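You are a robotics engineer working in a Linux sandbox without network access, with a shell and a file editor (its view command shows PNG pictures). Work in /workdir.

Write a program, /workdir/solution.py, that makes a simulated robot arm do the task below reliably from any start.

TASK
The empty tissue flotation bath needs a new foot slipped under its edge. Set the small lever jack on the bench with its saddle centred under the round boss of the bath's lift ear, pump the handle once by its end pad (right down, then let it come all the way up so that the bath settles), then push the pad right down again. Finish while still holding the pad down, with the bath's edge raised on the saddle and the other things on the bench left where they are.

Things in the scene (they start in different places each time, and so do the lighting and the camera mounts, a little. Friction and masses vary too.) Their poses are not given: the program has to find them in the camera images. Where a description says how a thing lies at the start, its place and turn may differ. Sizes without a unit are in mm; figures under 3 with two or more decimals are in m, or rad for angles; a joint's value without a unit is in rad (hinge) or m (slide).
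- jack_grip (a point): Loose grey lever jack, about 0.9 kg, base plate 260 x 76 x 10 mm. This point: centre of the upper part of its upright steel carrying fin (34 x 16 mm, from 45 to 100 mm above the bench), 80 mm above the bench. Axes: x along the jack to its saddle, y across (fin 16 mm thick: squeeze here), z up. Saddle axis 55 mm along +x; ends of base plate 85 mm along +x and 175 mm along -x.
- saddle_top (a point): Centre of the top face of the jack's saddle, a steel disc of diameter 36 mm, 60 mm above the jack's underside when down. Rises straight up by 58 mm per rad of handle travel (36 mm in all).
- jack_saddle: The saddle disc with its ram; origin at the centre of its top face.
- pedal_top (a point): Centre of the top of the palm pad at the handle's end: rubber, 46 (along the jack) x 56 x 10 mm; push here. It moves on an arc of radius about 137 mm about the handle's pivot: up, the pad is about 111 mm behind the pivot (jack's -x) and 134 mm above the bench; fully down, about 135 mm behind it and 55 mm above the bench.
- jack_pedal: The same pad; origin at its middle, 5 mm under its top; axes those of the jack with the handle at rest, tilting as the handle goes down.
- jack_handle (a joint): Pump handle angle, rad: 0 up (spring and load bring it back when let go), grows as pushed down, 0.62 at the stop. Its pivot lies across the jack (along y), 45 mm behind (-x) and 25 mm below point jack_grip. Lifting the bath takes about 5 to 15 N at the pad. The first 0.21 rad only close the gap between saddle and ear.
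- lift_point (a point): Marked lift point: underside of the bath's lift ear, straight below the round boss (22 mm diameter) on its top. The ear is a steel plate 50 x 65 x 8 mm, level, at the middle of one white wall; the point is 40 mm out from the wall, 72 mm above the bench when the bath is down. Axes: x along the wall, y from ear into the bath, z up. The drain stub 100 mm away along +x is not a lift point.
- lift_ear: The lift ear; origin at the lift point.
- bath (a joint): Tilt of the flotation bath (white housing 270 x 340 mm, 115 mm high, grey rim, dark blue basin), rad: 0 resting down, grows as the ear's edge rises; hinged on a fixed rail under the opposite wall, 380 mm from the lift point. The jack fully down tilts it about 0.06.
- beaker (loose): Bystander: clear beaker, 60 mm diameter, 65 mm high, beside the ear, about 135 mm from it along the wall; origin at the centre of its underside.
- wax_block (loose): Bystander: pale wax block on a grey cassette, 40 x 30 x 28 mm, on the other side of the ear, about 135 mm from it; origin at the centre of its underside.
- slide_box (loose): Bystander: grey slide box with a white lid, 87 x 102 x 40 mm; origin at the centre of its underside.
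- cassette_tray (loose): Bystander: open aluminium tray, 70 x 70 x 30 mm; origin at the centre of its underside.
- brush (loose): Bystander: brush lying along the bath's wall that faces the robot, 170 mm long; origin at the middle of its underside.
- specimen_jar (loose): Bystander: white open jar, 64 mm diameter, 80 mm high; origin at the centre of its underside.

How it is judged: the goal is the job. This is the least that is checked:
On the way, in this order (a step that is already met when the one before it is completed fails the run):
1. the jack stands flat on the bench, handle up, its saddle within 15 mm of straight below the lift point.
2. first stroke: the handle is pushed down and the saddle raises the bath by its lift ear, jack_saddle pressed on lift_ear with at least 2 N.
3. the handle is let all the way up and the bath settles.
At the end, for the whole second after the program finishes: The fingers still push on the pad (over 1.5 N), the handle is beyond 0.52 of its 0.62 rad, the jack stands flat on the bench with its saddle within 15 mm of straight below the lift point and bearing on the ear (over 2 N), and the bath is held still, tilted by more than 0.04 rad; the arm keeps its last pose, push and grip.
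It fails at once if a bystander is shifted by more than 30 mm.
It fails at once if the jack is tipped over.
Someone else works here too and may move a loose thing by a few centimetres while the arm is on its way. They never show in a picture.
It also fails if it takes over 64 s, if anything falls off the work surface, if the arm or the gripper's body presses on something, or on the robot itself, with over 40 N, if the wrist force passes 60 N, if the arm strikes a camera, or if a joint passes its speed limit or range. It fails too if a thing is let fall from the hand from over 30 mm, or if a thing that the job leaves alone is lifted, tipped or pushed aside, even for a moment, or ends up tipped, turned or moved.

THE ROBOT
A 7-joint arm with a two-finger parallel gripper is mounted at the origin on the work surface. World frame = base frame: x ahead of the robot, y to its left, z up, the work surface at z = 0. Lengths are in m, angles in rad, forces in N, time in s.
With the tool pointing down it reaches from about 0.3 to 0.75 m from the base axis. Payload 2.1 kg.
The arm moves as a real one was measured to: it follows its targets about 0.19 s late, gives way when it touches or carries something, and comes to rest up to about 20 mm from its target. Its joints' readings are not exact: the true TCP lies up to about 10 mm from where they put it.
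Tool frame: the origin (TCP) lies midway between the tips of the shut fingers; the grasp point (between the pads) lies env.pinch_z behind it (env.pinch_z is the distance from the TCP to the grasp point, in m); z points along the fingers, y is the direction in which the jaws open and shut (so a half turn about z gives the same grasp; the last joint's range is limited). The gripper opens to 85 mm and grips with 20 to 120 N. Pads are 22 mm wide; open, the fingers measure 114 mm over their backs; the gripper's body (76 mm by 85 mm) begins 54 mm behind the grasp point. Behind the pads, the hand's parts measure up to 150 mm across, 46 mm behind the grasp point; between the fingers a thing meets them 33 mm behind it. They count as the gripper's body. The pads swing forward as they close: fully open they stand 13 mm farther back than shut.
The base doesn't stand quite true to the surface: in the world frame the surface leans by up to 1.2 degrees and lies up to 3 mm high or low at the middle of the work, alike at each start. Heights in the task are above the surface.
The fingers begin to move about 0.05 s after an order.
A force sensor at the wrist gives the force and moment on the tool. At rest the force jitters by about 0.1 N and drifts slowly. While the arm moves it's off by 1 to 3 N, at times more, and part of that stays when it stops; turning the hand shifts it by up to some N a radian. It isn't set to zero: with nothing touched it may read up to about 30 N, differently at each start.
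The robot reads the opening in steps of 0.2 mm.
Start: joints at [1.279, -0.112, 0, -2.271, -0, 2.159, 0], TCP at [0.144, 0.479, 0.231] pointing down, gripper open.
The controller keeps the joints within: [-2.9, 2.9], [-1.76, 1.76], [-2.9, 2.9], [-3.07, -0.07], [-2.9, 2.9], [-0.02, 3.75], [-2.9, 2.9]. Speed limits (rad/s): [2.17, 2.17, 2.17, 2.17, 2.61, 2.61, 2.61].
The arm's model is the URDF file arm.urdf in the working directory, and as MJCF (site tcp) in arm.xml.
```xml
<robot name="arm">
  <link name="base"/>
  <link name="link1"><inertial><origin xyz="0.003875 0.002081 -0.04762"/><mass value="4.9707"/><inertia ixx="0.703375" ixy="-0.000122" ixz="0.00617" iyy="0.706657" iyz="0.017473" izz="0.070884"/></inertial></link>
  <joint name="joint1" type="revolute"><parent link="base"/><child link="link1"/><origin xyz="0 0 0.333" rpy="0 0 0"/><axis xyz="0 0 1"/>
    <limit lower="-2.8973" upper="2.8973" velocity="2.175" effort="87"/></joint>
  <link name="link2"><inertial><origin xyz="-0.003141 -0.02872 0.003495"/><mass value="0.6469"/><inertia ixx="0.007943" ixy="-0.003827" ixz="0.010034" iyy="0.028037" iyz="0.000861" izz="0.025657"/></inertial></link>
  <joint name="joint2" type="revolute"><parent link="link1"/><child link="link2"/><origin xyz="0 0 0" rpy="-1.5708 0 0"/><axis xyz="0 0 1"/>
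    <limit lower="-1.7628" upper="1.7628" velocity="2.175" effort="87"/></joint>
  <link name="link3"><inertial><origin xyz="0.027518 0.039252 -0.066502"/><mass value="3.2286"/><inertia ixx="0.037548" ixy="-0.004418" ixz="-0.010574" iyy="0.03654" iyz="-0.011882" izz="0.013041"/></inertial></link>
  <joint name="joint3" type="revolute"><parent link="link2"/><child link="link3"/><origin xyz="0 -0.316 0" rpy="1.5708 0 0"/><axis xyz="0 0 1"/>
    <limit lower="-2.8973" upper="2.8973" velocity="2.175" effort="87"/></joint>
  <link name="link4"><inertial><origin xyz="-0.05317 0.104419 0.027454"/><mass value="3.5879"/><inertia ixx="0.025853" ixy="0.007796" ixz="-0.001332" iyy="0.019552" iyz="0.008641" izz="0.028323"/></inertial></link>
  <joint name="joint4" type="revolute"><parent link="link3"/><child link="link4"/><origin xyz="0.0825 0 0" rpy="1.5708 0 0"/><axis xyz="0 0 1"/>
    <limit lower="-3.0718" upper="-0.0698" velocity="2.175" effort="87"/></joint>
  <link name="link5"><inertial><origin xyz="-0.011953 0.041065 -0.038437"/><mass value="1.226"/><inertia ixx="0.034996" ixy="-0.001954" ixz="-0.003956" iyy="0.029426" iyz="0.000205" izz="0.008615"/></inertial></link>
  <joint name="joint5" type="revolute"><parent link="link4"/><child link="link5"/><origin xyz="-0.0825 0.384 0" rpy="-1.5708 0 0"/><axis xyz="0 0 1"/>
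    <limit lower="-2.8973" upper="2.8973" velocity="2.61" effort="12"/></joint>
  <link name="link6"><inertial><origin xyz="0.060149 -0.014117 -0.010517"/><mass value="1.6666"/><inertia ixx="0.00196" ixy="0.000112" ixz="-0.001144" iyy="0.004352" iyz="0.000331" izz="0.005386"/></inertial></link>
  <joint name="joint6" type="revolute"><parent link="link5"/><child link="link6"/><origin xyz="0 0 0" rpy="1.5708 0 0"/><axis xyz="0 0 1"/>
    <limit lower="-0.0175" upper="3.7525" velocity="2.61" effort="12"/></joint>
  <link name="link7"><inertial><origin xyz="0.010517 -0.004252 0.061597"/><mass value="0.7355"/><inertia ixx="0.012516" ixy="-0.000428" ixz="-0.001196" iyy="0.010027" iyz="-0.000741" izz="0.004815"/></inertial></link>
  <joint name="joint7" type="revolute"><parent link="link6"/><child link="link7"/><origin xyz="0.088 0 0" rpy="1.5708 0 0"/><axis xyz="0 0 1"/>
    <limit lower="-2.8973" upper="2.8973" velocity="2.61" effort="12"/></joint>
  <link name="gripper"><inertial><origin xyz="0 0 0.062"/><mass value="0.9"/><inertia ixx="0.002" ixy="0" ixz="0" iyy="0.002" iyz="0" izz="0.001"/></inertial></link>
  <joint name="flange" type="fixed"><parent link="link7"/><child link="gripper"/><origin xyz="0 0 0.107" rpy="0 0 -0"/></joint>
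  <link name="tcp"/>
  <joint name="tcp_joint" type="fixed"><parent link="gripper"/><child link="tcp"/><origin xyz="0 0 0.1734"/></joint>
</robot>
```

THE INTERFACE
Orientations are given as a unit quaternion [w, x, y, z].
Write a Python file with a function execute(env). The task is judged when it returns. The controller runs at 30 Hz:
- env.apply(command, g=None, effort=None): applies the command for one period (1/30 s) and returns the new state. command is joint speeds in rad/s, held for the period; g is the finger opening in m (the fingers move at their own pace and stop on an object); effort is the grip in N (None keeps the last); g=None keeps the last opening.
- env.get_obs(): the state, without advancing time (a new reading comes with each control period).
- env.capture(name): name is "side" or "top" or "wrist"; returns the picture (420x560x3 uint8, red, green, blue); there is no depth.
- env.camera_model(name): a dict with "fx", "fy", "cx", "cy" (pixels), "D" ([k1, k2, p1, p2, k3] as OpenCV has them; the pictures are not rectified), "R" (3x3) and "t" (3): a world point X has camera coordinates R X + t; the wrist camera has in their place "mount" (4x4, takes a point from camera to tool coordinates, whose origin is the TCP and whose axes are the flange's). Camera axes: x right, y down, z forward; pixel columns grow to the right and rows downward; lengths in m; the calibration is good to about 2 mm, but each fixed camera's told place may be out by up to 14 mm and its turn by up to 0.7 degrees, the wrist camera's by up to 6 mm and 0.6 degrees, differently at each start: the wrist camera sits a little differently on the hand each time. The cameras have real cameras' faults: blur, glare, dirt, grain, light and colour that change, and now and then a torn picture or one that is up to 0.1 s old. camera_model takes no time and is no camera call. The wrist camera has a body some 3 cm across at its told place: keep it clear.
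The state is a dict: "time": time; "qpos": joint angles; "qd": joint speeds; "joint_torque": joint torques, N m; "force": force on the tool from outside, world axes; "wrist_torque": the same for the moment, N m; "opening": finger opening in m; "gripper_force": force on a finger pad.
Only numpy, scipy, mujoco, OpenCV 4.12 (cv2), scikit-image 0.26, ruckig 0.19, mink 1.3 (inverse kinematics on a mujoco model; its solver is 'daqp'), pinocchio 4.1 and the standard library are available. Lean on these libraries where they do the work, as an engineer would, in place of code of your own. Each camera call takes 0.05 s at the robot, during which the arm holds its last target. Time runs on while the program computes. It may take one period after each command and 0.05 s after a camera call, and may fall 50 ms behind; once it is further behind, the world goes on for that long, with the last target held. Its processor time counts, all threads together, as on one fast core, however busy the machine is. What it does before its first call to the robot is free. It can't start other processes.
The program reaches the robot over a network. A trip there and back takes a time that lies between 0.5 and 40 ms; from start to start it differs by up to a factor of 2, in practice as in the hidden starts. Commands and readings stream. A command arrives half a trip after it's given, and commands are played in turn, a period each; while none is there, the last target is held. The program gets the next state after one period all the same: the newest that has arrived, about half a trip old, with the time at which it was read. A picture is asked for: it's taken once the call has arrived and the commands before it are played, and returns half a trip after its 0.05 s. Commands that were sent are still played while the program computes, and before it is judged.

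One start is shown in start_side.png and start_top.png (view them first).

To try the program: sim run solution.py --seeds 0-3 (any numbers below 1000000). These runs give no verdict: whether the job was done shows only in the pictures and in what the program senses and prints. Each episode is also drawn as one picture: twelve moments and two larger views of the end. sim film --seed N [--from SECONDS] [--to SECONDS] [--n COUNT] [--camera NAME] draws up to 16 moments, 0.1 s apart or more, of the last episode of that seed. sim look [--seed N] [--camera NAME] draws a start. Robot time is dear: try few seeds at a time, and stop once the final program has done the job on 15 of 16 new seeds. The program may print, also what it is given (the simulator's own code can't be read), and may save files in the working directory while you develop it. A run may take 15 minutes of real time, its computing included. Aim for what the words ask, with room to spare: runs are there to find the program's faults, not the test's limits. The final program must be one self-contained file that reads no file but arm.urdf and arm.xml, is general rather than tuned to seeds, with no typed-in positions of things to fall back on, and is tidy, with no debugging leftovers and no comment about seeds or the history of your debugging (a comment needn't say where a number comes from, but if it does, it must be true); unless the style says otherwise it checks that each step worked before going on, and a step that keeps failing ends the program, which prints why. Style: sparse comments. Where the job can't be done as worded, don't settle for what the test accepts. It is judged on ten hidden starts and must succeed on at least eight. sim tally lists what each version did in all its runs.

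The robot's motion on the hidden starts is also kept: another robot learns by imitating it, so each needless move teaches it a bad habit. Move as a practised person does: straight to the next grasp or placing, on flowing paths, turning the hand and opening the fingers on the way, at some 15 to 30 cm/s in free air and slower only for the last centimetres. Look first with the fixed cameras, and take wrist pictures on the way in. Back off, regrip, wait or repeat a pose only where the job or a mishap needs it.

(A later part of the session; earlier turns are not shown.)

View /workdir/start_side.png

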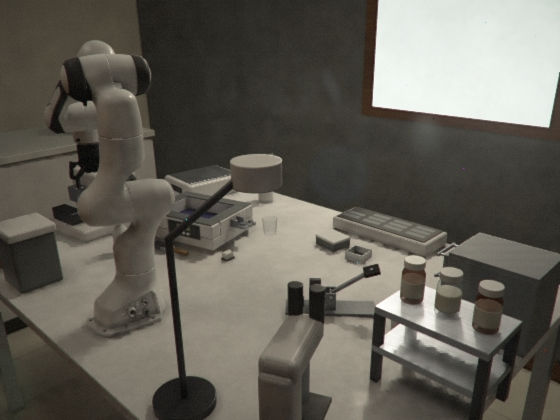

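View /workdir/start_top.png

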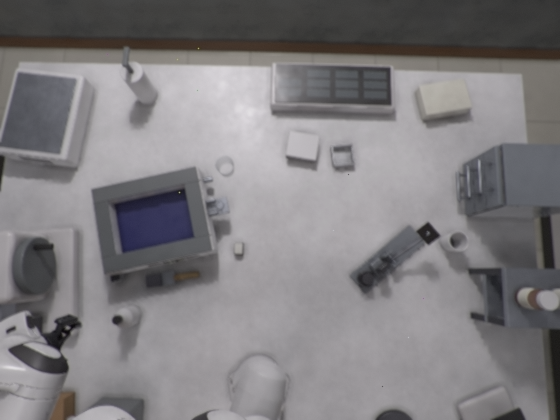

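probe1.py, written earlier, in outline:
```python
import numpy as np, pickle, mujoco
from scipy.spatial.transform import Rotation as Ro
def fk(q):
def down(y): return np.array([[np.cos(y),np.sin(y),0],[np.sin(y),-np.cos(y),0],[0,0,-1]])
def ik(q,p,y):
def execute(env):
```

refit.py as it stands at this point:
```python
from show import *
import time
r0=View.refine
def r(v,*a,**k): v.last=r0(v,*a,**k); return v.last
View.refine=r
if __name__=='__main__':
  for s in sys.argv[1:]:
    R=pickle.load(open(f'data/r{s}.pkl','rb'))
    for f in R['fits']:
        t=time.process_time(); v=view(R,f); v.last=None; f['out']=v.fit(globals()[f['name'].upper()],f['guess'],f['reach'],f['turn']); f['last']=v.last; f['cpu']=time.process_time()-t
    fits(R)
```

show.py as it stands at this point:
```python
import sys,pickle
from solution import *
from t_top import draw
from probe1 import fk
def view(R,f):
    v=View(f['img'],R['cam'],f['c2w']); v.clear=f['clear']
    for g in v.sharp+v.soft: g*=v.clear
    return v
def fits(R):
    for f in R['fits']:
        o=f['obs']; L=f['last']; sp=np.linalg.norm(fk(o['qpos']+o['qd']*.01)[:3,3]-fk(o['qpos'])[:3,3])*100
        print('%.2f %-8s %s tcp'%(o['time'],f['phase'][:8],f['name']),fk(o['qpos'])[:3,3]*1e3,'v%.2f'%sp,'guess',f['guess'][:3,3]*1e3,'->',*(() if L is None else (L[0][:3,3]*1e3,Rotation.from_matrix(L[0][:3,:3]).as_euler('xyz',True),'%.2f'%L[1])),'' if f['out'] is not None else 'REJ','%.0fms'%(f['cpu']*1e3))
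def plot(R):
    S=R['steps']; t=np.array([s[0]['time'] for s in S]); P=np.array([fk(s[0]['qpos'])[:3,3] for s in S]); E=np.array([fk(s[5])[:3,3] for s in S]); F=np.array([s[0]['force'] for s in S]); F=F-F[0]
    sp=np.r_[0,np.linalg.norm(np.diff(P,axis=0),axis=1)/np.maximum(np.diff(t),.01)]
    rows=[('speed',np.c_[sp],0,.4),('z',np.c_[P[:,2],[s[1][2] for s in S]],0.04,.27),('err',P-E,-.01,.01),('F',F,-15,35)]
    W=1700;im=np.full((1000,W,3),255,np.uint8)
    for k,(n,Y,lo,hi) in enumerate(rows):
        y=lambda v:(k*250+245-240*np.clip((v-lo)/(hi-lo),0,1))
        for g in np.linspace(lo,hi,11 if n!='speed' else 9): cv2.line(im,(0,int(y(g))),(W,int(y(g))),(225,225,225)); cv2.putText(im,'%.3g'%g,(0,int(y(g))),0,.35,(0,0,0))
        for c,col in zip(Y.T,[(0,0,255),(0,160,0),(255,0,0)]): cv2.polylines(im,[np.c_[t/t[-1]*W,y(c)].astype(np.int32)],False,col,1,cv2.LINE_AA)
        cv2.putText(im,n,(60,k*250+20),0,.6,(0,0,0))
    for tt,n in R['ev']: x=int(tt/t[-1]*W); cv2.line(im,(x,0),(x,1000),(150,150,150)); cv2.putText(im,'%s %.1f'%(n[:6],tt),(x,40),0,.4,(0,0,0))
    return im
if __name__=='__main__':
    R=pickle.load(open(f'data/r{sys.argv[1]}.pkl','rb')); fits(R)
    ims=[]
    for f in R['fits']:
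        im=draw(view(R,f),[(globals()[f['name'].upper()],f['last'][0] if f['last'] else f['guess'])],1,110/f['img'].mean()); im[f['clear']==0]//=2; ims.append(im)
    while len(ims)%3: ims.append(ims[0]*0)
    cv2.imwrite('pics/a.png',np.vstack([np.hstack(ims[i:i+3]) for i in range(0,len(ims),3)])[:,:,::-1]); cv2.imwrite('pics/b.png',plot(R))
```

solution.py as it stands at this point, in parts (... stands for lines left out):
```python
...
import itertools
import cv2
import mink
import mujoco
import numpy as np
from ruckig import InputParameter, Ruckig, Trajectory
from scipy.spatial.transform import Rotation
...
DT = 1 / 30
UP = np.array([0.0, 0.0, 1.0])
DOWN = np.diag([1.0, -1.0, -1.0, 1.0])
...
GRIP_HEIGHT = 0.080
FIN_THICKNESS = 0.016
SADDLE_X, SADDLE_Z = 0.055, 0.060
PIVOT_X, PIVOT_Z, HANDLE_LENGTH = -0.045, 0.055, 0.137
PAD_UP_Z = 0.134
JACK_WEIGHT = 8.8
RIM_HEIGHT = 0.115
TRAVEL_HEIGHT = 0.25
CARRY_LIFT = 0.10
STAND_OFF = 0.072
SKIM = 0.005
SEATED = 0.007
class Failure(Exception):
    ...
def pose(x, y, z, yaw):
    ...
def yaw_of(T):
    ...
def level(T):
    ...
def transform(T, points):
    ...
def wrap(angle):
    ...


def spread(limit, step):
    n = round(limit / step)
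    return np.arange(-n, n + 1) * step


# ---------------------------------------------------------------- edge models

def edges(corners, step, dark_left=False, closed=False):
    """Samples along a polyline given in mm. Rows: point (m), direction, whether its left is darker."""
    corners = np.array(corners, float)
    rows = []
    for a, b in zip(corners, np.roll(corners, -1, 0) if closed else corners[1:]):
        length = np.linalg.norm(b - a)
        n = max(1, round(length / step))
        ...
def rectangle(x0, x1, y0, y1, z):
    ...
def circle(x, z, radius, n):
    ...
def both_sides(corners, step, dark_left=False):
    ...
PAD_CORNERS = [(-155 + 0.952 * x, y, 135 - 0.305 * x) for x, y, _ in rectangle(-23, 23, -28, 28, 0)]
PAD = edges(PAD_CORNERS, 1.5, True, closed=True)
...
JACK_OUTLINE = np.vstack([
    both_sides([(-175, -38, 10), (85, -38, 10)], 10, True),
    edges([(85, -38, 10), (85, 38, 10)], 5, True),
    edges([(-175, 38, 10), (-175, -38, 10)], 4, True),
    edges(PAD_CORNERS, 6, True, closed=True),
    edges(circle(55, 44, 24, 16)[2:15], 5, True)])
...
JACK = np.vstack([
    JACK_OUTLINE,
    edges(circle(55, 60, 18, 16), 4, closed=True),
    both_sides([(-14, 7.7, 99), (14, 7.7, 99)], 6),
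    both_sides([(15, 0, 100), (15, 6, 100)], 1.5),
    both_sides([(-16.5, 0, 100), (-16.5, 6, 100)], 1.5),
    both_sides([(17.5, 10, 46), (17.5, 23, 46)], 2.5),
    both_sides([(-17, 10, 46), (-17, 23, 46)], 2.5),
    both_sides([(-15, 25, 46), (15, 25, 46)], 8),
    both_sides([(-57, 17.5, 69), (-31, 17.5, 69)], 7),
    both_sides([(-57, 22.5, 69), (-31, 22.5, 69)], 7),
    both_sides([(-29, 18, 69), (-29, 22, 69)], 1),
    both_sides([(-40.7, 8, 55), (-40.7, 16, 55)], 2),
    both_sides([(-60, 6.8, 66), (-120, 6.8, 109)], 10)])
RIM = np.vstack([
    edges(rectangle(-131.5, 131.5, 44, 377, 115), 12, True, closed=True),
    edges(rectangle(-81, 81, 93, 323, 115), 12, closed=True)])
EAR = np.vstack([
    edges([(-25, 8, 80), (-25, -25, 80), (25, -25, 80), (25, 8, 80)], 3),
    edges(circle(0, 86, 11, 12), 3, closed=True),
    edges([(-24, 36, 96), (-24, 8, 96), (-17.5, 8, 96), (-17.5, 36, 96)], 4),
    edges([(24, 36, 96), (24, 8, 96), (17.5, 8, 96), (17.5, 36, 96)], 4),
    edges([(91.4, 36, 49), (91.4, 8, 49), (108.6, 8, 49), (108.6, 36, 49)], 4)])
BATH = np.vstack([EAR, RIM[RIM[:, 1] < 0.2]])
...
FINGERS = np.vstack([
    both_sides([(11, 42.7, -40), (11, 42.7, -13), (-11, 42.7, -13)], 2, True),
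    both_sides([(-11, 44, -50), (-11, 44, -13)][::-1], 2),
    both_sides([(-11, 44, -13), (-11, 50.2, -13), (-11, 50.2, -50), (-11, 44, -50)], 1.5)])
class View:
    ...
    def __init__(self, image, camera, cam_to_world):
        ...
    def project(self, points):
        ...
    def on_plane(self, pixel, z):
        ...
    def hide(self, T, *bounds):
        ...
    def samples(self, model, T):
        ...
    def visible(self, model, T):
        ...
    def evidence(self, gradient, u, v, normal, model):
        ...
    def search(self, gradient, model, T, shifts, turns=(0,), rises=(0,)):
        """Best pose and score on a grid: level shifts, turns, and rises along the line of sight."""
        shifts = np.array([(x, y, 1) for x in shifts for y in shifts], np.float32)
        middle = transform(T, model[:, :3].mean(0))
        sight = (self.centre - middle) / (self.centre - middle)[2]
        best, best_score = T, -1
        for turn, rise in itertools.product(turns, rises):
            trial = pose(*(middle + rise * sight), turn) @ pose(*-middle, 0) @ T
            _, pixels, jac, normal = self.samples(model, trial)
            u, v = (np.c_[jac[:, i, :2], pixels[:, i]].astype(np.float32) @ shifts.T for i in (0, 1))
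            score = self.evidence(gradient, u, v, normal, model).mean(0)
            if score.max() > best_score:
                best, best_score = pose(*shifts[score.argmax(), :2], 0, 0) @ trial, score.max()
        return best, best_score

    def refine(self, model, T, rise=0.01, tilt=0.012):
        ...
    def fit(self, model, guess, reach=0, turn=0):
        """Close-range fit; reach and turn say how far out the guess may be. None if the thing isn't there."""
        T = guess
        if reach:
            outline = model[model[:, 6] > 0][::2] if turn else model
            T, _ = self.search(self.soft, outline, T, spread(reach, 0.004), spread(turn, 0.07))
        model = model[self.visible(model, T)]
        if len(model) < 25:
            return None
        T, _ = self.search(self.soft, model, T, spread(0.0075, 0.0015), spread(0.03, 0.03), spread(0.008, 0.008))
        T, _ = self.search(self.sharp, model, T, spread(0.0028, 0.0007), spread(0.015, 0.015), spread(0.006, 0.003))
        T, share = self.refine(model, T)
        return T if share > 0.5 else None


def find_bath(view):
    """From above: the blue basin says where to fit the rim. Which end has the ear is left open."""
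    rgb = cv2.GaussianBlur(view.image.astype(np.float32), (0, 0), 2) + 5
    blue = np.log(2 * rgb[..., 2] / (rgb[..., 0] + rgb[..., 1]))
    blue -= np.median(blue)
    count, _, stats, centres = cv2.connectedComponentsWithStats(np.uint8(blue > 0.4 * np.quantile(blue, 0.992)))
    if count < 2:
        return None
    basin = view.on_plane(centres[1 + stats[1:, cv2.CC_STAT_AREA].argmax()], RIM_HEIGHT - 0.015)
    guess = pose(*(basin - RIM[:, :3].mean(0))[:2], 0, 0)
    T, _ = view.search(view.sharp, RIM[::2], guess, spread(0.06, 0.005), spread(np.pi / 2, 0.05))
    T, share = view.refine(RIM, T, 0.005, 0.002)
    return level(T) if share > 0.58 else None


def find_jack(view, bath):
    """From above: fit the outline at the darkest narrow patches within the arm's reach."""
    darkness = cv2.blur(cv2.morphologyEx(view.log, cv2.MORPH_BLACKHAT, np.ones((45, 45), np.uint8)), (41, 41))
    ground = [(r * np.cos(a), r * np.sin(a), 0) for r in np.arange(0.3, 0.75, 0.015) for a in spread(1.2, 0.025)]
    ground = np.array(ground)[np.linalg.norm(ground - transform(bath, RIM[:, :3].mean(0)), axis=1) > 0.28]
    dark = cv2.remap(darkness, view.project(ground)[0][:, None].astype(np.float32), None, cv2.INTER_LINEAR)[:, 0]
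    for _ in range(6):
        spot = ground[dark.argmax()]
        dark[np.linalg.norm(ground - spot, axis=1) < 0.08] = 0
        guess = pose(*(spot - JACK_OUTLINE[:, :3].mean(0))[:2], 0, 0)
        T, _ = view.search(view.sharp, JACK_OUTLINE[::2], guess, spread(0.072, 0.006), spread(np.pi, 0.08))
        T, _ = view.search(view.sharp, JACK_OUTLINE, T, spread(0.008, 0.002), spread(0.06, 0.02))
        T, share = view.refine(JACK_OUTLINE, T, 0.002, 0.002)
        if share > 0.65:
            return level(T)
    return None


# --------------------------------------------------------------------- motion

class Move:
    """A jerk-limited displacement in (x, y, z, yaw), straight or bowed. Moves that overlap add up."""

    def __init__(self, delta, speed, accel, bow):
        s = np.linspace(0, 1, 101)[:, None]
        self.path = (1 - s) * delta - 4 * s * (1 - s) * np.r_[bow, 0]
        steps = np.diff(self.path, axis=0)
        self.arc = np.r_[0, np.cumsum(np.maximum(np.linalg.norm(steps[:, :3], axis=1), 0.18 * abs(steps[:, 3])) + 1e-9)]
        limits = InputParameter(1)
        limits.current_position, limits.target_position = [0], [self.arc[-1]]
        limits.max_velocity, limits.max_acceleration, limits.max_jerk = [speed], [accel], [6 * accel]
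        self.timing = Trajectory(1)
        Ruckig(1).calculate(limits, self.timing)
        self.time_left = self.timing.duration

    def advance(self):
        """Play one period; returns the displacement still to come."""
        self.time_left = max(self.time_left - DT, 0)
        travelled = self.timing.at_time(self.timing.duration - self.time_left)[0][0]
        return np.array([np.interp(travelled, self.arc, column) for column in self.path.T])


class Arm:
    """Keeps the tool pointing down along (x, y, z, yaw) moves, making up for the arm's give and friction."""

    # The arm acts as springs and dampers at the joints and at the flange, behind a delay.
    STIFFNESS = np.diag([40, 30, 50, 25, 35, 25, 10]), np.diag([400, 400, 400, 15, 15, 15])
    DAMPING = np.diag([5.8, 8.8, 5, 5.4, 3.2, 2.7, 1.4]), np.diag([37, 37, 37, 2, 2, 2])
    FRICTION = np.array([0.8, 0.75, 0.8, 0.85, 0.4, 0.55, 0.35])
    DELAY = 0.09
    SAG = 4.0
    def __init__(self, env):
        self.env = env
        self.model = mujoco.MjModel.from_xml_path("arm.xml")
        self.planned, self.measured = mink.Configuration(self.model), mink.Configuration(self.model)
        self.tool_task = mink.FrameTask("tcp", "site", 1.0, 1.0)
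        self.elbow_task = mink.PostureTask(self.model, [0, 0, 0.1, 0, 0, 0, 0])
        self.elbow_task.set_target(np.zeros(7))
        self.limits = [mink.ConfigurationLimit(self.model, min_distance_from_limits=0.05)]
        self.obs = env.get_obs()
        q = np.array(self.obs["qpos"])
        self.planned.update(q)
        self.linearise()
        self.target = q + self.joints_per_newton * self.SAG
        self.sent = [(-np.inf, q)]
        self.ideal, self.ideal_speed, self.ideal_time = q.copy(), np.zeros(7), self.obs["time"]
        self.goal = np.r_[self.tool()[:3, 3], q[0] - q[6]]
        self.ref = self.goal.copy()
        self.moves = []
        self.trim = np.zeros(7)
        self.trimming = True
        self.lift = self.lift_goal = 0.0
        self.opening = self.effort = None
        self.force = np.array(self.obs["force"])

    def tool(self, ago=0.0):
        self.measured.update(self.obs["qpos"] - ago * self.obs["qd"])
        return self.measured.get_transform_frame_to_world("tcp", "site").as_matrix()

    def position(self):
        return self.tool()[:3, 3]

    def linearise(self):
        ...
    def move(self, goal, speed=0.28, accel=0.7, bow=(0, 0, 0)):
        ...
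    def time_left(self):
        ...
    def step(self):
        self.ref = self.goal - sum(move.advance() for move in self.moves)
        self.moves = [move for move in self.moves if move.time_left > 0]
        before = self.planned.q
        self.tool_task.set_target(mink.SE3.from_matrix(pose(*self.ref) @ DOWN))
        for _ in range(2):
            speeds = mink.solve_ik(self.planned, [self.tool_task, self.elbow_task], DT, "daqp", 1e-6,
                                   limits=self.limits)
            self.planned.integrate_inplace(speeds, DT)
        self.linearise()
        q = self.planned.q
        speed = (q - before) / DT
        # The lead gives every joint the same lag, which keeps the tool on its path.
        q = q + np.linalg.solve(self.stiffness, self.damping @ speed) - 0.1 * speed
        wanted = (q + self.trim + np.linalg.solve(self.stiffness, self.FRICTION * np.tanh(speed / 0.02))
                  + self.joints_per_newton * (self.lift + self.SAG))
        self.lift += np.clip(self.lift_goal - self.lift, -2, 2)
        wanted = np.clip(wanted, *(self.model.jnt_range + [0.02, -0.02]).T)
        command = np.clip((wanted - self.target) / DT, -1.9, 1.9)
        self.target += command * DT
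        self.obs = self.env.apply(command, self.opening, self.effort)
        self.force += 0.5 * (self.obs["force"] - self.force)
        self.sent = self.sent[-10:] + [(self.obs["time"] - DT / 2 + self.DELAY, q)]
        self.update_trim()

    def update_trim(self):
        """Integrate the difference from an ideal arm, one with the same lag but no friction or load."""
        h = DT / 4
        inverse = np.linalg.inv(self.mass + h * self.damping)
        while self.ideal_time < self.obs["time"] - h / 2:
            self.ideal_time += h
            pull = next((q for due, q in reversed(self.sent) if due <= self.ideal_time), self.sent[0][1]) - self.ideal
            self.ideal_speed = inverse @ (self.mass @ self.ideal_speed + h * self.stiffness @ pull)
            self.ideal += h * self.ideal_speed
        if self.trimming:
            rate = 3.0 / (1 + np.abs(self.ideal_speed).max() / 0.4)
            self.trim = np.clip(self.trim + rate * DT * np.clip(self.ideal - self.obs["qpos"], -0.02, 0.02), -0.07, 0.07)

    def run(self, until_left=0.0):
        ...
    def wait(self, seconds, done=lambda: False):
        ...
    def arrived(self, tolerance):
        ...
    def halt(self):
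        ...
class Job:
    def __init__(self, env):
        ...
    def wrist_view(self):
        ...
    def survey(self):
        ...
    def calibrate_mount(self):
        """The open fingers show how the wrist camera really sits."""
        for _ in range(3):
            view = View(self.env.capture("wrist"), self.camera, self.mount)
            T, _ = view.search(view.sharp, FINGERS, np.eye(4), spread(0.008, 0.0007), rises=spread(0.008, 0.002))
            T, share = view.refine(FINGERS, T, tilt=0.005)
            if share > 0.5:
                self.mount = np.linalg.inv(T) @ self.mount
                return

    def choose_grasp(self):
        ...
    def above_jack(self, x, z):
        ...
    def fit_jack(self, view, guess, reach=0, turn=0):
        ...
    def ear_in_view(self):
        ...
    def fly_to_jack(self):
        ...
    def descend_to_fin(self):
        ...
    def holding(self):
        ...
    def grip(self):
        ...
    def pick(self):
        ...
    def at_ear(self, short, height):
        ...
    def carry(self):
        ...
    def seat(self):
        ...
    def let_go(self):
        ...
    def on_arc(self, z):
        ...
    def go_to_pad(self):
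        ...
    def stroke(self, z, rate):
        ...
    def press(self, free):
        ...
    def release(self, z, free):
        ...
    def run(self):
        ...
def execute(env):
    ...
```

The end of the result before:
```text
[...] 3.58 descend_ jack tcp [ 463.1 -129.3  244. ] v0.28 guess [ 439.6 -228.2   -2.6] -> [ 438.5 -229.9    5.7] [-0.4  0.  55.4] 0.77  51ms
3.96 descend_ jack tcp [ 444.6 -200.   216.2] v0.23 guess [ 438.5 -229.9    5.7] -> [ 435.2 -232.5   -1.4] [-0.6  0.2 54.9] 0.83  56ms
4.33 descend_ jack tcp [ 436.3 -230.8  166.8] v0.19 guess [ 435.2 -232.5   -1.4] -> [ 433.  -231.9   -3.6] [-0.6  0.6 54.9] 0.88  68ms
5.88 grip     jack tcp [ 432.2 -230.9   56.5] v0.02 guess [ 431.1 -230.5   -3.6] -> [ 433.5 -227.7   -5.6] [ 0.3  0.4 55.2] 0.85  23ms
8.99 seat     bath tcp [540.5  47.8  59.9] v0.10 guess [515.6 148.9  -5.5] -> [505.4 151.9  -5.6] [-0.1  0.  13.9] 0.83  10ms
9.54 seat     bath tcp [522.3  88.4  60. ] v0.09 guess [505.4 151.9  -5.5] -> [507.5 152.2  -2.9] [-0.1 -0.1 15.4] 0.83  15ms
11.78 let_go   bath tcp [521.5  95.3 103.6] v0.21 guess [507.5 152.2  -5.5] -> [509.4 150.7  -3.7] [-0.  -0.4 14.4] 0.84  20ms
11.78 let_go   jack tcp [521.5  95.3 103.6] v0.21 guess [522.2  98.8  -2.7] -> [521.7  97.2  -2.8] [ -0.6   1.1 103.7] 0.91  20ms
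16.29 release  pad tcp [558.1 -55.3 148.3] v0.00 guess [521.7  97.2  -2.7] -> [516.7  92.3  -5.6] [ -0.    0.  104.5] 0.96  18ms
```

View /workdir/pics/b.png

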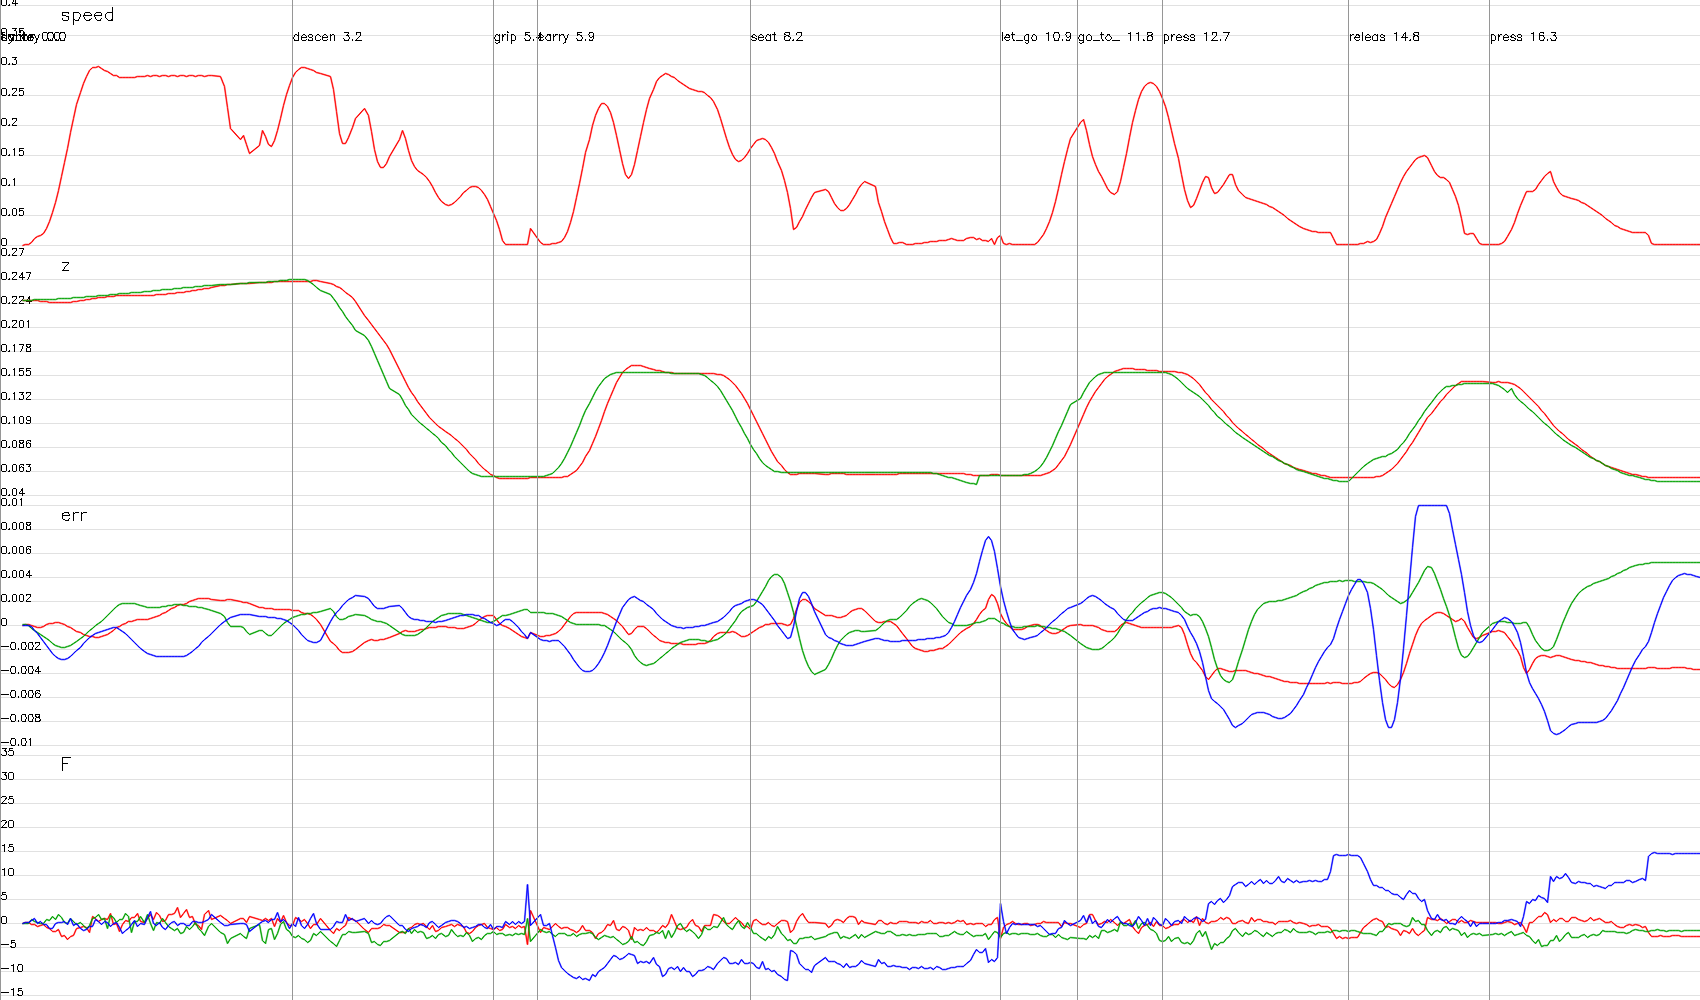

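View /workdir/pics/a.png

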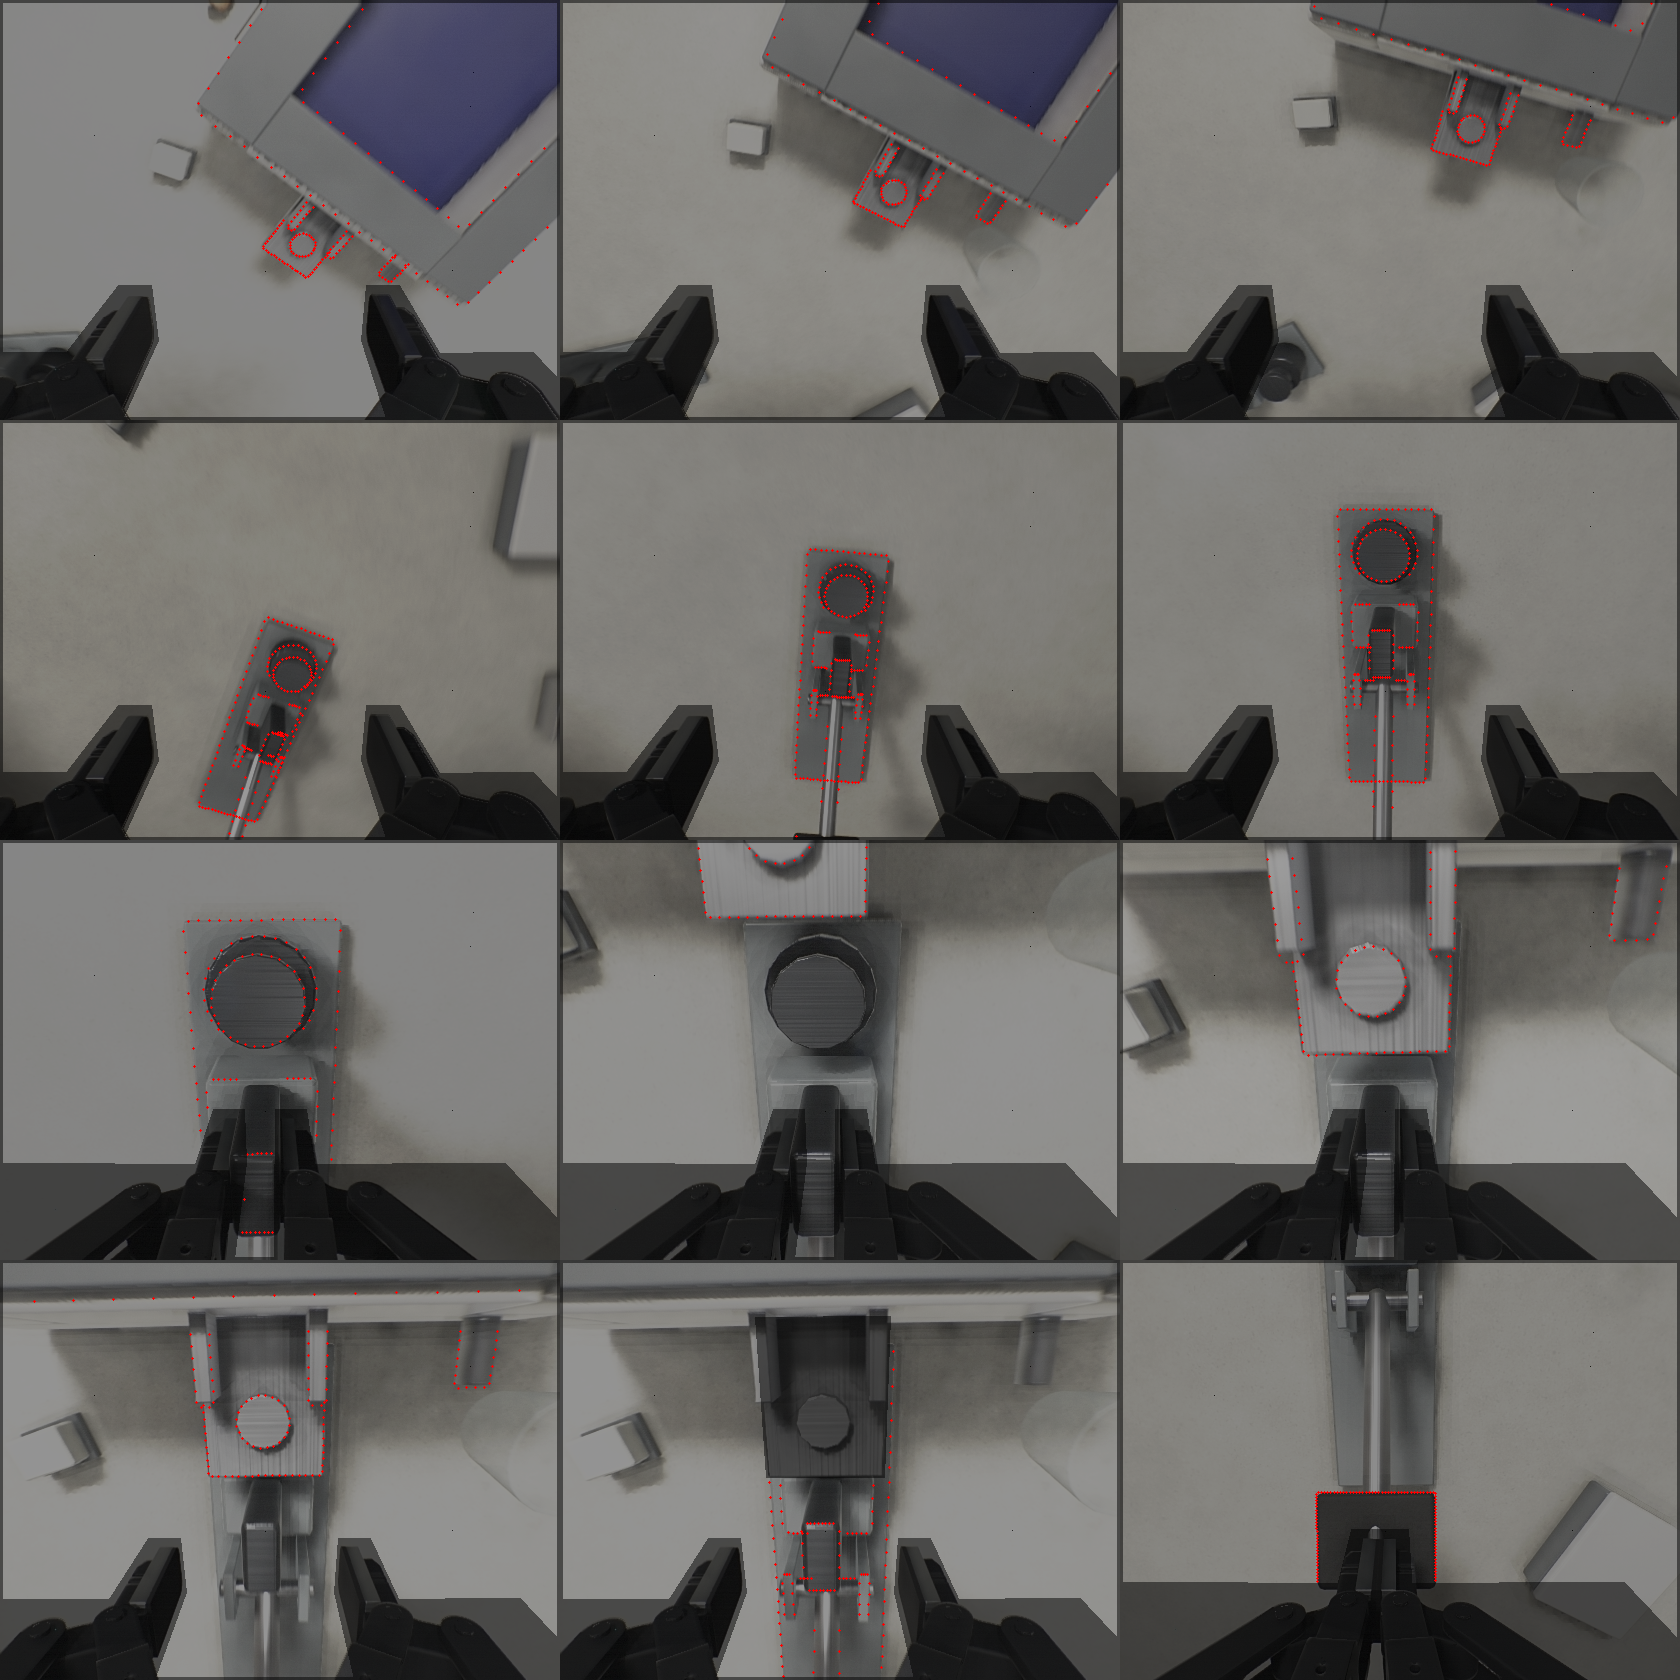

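```bash
cd /workdir; cat > calib.py <<'E'
import sys,pickle
from solution import *
from probe1 import fk
from scipy.optimize import least_squares
np.set_printoptions(precision=1,suppress=True,linewidth=200)
obs=[];objs=[];tops=[]
for ri,s in enumerate(sys.argv[1:]):
    R=pickle.load(open(f'data/r{s}.pkl','rb')); c=R['camtop']
    v=View([i for n,i in R['top'] if n=='top'][-1],c,np.linalg.inv(np.r_[np.c_[c["R"], c["t"]], [[0, 0, 0, 1]]])); b=find_bath(v)
    ib=len(objs); objs.append(np.r_[b[:3,3],yaw_of(b)]); tops.append((ib,objs[-1])); ij=None; gr=False
    for f in R['fits']:
        if f['phase']=='grip': gr=True
        if f['out'] is None or f['last'][1]<.68 or f['name']=='pad' or (f['name']=='jack' and gr): continue
        T=f['out']
        if f['name']=='jack':
            if ij is None or np.linalg.norm(objs[ij][:2]-T[:2,3])>.011: ij=len(objs); objs.append(np.r_[T[:3,3],yaw_of(T)])
        obs.append((ib if f['name']=='bath' else ij,f['obs'],f['mount'],np.linalg.inv(f['c2w'])@T,ri,s,f['phase'],f['name']))
NR=len(sys.argv)-1
def res(x,show=False):
    dq=x[:7];ago=x[7];dm=np.eye(4);dm[:3,3]=x[8:11];lean=x[11:13];d7=x[13:13+NR];P=x[13+NR:].reshape(-1,4);r=[]
    for i,o,m,C,ri,s,ph,n in obs:
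        q=o['qpos']-ago*o['qd']+dq; q[6]+=d7[ri]
        cam=fk(q)@dm@m; T=cam@C; p=transform(T,[0,0,.07]); e=p-P[i,:3]-[0,0,.07]; d=p-cam[:3,3]; L=np.linalg.norm(d); d/=L; a=e@d
        sp=np.linalg.norm(fk(q+o['qd']*.01)[:3,3]-fk(q)[:3,3])*100
        r+=[*(e-a*d)/(.0007+.005*sp),a/(.002+.015*sp),wrap(yaw_of(T)-P[i,3])/.01,*(T[:2,2]-lean)/.01]
        if show: print(s,ph[:6],n,e*1e3,'%.1f'%np.degrees(wrap(yaw_of(T)-P[i,3])))
    for i,t in tops: r+=[*(P[i,:2]-t[:2])/.01,wrap(P[i,3]-t[3])/.009]
    return np.r_[r,dq/.02*[1,1,1,1,1,1,.3],dm[:3,3]/.002,lean/.012,d7/.01]
x=np.r_[np.zeros(7),.05,np.zeros(5+NR),np.ravel(objs)]
o=least_squares(res,x,loss='soft_l1',x_scale=.01); x=o.x; sd=np.sqrt(np.diag(np.linalg.inv(o.jac.T@o.jac)))
res(x,True)
print('dq mrad',x[:7]*1e3,sd[:7]*1e3,'\nago',x[7]*1e3,sd[7]*1e3,'mount',x[8:11]*1e3,sd[8:11]*1e3,'lean',x[11:13]*1e3,'d7',x[13:13+NR]*1e3)
E
python calib.py 12 0 3 8 13
```

```text
12 fly_to bath [-0.6  0.7  4. ] 1.1
12 fly_to bath [ 0.6 -0.5 -1.8] -0.2
12 fly_to bath [ 0.8 -1.5 -4.2] -0.9
12 descen jack [0.3 4.  5.5] 0.1
12 descen jack [0.  1.6 1.8] -0.1
12 descen jack [-0.3 -1.5 -2.8] -0.0
12 seat bath [-0.1  2.1 -7.9] -1.1
12 seat bath [-0.3  0.4  3.4] 0.9
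12 let_go bath [-0.7  0.3  1. ] 0.4
0 fly_to bath [0.6 0.3 0.6] 1.0
0 fly_to bath [ 3.4 -9.6 -2.6] -2.0
0 fly_to bath [-0.3 -0.3 -4.5] 0.1
0 descen jack [0.8 3.4 5.2] 0.7
0 descen jack [-0.1  0.3 -0.4] -0.1
0 descen jack [-0.2 -1.  -1.6] -0.4
0 seat bath [-0.6  1.1 -1.1] -0.6
0 seat bath [-0.2  0.5  1.1] 1.0
0 let_go bath [-0.2 -0.7 -1.7] 0.0
3 fly_to bath [-4.4  2.5  8.6] -0.2
3 fly_to bath [ 0.5 -0.   0.8] -1.0
3 fly_to bath [-2.7  0.1  5. ] 0.3
3 descen jack [0.1 0.7 1.3] 0.3
3 descen jack [ 0.3 -0.2  0.6] -0.1
3 descen jack [-0.4 -0.1 -0.1] -0.2
3 seat bath [-0.5  0.1 -2.3] -0.4
3 seat bath [ 0.1 -0.5 -1. ] 0.6
3 let_go bath [-0.6 -0.2 -3.4] 0.0
8 fly_to bath [-0.2  1.3 -6.2] 0.2
8 fly_to bath [-0.2 -0.4  1.9] 0.2
8 fly_to bath [-0.6  0.   2.3] 0.0
8 descen jack [ 0.  0. -0.] 0.0
8 descen jack [-0.5  0.1  1.4] -0.1
8 descen jack [ 0.2 -0.1 -0.4] 0.1
8 let_go bath [ 0.3 -0.2  1.6] -0.2
13 fly_to bath [-1.8  0.6  4.1] 0.2
13 fly_to bath [-2.8 -0.1  5.6] -0.0
13 fly_to bath [-2.2 -1.3  4.6] -0.0
13 descen jack [ 1.  -1.5 -5.1] 0.1
13 descen jack [-0.8 -0.2  3.1] -0.1
13 descen jack [-0.4  0.1  0.9] -0.0
13 seat bath [-0.2 -0.  -2.1] -0.2
13 seat bath [ 0.5 -0.5  0.5] 0.2
13 let_go bath [ 0.1 -0.2 -2.2] -0.5
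13 seat bath [-0.4  0.2 -0.6] 0.2
13 seat bath [0.2 0.2 0.2] -0.3
13 let_go bath [ 0.1 -0.3 -0.3] -0.1
13 seat bath [0.  0.3 0.3] 0.6
13 seat bath [0.2 0.1 0.3] 0.5
13 let_go bath [ 0.3 -0.3 -0.3] -0.1
dq mrad [ -0.6  -5.3  -2.1  -2.5   8.4 -15.7  34.7] [8.8 9.3 5.3 9.2 4.2 7.8 9. ] 
ago 58.97327755711873 3.4584702194010792 mount [ 0.7 -0.9 -0. ] [0.8 0.8 2. ] lean [ 8.4 -3.6] d7 [-2.5  1.6  1.4  2.6 -2.5]
```

```bash
cd /workdir; cat > ed.py <<'E'
s=open('solution.py').read()
def rep(a,b):
    global s
    assert a in s,a
    s=s.replace(a,b)
def between(a,b,new):
    global s
    i=s.index(a); j=s.index(b,i); s=s[:i]+new+s[j:]
def save(): open('solution.py','w').write(s)
E
python - <<'E'
from ed import *
rep("""    DELAY = 0.09
""","""    # True joint angles less their readings, from a hand-eye calibration.
    READING_OFFSET = np.array([0, -0.005, -0.002, -0.002, 0.008, -0.015, 0.035])
    DELAY = 0.09
""")
rep("min_distance_from_limits=0.05","min_distance_from_limits=0.08")
rep('q = np.array(self.obs["qpos"])','q = self.joints()')
rep("""    def tool(self, ago=0.0):
        self.measured.update(self.obs["qpos"] - ago * self.obs["qd"])
""","""    def joints(self):
        return self.obs["qpos"] + self.READING_OFFSET

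    def tool(self, ago=0.0):
        self.measured.update(self.joints() - ago * self.obs["qd"])
""")
rep('self.ideal - self.obs["qpos"]','self.ideal - self.joints()')
rep("[0.02, -0.02]","[0.05, -0.05]")
rep("ago=0.05)","ago=0.058)")
rep("self.goal = np.r_[self.tool()[:3, 3], q[0] - q[6]]","self.goal = np.r_[self.position(), yaw_of(self.tool())]")
rep("""        shifts = np.array([(x, y, 1) for x in shifts for y in shifts], np.float32)
""","""        shifts = np.c_[shifts, np.ones(len(shifts))].astype(np.float32)
""")
rep("""

# ---------------------------------------------------------------- edge""","""

def square(limit, step):
    return np.stack(np.meshgrid(*[spread(limit, step)] * 2), -1).reshape(-1, 2)


# ---------------------------------------------------------------- edge""")
import re,ed
ed.s=re.sub(r"(search\([^\n]*?, (?:T|guess|np\.eye\(4\)), )spread",r"\1square",ed.s)
between("        T = guess\n        if reach:","\n\ndef find_bath","""        T = guess
        if reach:
            outline = model[model[:, 6] > 0][::2] if turn else model
            T, _ = self.search(self.soft, outline, T, square(reach, 0.004), spread(turn, 0.07))
        model = model[self.visible(model, T)]
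        if len(model) < 25:
            return None
        T, _ = self.search(self.soft, model, T, square(0.0075, 0.0015), spread(0.03, 0.03), spread(0.008, 0.008))
        # Long parallel edges fix a thing's place along them poorly, so that direction gets its own search.
        T, _ = self.search(self.sharp, model, T, np.outer(spread(0.028, 0.0007), T[:2, 0]), rises=spread(0.012, 0.004))
        T, _ = self.search(self.sharp, model, T, square(0.0028, 0.0007), spread(0.015, 0.015), spread(0.006, 0.003))
        T, share = self.refine(model, T)
        return T if share > 0.55 else None
""")
save()
s=open('show.py').read().replace("fk(s[0]['qpos'])[:3,3] for s in S]); E","fk(s[0]['qpos']+Arm.READING_OFFSET)[:3,3] for s in S]); E"); open('show.py','w').write(s)
s=open('t_top.py').read().replace("np.eye(4), spread(","np.eye(4), square("); open('t_top.py','w').write(s)
E
grep -n "search(" solution.py
cat > bench.py <<'E'
from refit import *
from multiprocessing import Pool
def one(a):
    s,i=a; R=pickle.load(open(f'data/r{s}.pkl','rb')); f=R['fits'][i]; v=view(R,f); M=globals()[f['name'].upper()]; rng=np.random.default_rng(i)
    base=level(f['out']) if f['out'] is not None and f['last'][1]>.7 else f['guess']; out=[]
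    amp=max(f['reach']*.6,.006); t=time.process_time()
    for k in range(12):
        g=pose(*rng.uniform(-amp,amp,2),rng.uniform(-.006,.006),0)@base@pose(0,0,0,rng.uniform(-1,1)*max(f['turn']*.5,.02))
        v.last=None; o=v.fit(M,g,f['reach'],f['turn'])
        if v.last: out.append((v.last[1],o is not None,transform(v.last[0],M[v.visible(M,v.last[0]),:3].mean(0)*0+([-.155,0,.135] if f['name']=='pad' else [0,0,.07]))))
    if not out: return (s,i,f['phase'],f['name'],0,0,0,12,[],0)
    b=max(out,key=lambda o:o[0]); good=sum(o[1] and np.linalg.norm((o[2]-b[2])*[1,1,.4])<.004 for o in out); acc=sum(o[1] for o in out)
    return (s,i,f['phase'],f['name'],round(float(b[0]),2),int(good),int(acc-good),12-acc,[(round(float(o[0]),2),((o[2]-b[2])*1e3).round().tolist()) for o in out if o[1] and np.linalg.norm((o[2]-b[2])*[1,1,.4])>=.004][:3],(time.process_time()-t)/12)
if __name__=='__main__':
    J=[(s,i) for s in sys.argv[1:] for i in range(len(pickle.load(open(f'data/r{s}.pkl','rb'))['fits']))]
    O=Pool(4).map(one,J)
    for o in O:
        if o[5]<12: print(*o[:-1])
    print('good/wrong/rej',np.sum([o[5:8] for o in O],0),'cpu',np.mean([o[-1] for o in O]),max(o[-1] for o in O))
E
export OMP_NUM_THREADS=1 OPENBLAS_NUM_THREADS=1; python bench.py 12 0 3 8 13
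```

```text
193:    def search(self, gradient, model, T, shifts, turns=(0,), rises=(0,)):
237:            T, _ = self.search(self.soft, outline, T, square(reach, 0.004), spread(turn, 0.07))
241:        T, _ = self.search(self.soft, model, T, square(0.0075, 0.0015), spread(0.03, 0.03), spread(0.008, 0.008))
243:        T, _ = self.search(self.sharp, model, T, np.outer(spread(0.028, 0.0007), T[:2, 0]), rises=spread(0.012, 0.004))
244:        T, _ = self.search(self.sharp, model, T, square(0.0028, 0.0007), spread(0.015, 0.015), spread(0.006, 0.003))
259:    T, _ = view.search(view.sharp, RIM[::2], guess, square(0.06, 0.005), spread(np.pi / 2, 0.05))
274:        T, _ = view.search(view.sharp, JACK_OUTLINE[::2], guess, square(0.072, 0.006), spread(np.pi, 0.08))
275:        T, _ = view.search(view.sharp, JACK_OUTLINE, T, square(0.008, 0.002), spread(0.06, 0.02))
475:            T, _ = view.search(view.sharp, FINGERS, np.eye(4), square(0.008, 0.0007), rises=spread(0.008, 0.002))
12 7 seat bath 0.8 1 11 0 [(0.65, [14.0, -1.0, 37.0]), (0.7, [14.0, -1.0, 37.0]), (0.72, [8.0, -1.0, 21.0])]
0 3 descend_to_fin jack 0.78 8 4 0 [(0.72, [1.0, 4.0, 6.0]), (0.72, [1.0, 3.0, 5.0]), (0.75, [1.0, 4.0, 5.0])]
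3 0 fly_to_jack bath 0.78 1 11 0 [(0.75, [-9.0, 2.0, 12.0]), (0.76, [-9.0, 2.0, 12.0]), (0.74, [-5.0, 1.0, 7.0])]
3 10 let_go jack 0.82 7 4 1 [(0.57, [-3.0, 19.0, -2.0]), (0.59, [-3.0, 20.0, -3.0]), (0.58, [-3.0, 20.0, -3.0])]
8 0 fly_to_jack bath 0.87 11 0 1 []
8 2 fly_to_jack bath 0.85 9 3 0 [(0.81, [-5.0, 0.0, 8.0]), (0.81, [-5.0, 0.0, 8.0]), (0.81, [-5.0, 0.0, 8.0])]
8 3 descend_to_fin jack 0.89 1 0 11 []
13 3 descend_to_fin jack 0.72 9 3 0 [(0.68, [2.0, 3.0, 5.0]), (0.68, [2.0, 3.0, 4.0]), (0.67, [2.0, 3.0, 4.0])]
13 10 let_go jack 0.87 10 2 0 [(0.59, [-6.0, 25.0, 1.0]), (0.56, [-7.0, 24.0, 2.0])]
13 11 descend_to_fin jack 0.85 10 1 1 [(0.69, [-2.0, 5.0, 16.0])]
13 13 descend_to_fin jack 0.9 11 0 1 []
13 14 descend_to_fin jack 0.88 10 0 2 []
13 16 descend_to_fin jack 0.86 10 0 2 []
13 19 grip jack 0.8 6 4 2 [(0.72, [-3.0, 7.0, 8.0]), (0.7, [-3.0, 7.0, 8.0]), (0.68, [-3.0, 7.0, 8.0])]
13 24 descend_to_fin jack 0.87 5 3 4 [(0.57, [-8.0, 32.0, 1.0]), (0.56, [-9.0, 32.0, 1.0]), (0.56, [-9.0, 32.0, 1.0])]
13 25 descend_to_fin jack 0.87 8 3 1 [(0.55, [-9.0, 34.0, 2.0]), (0.57, [-9.0, 34.0, 2.0]), (0.56, [-9.0, 34.0, 2.0])]
13 26 descend_to_fin jack 0.77 8 3 1 [(0.6, [-6.0, 24.0, -1.0]), (0.61, [-6.0, 24.0, -1.0]), (0.59, [-6.0, 24.0, -1.0])]
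13 27 descend_to_fin jack 0.58 8 0 4 []
13 28 descend_to_fin jack 0.84 7 0 5 []
13 30 grip jack 0.8 6 4 2 [(0.75, [-4.0, 8.0, 9.0]), (0.77, [-5.0, 10.0, 11.0]), (0.71, [-4.0, 5.0, 12.0])]
good/wrong/rej [914  56  38] cpu 0.03159073154365079 0.07052170341666668
```

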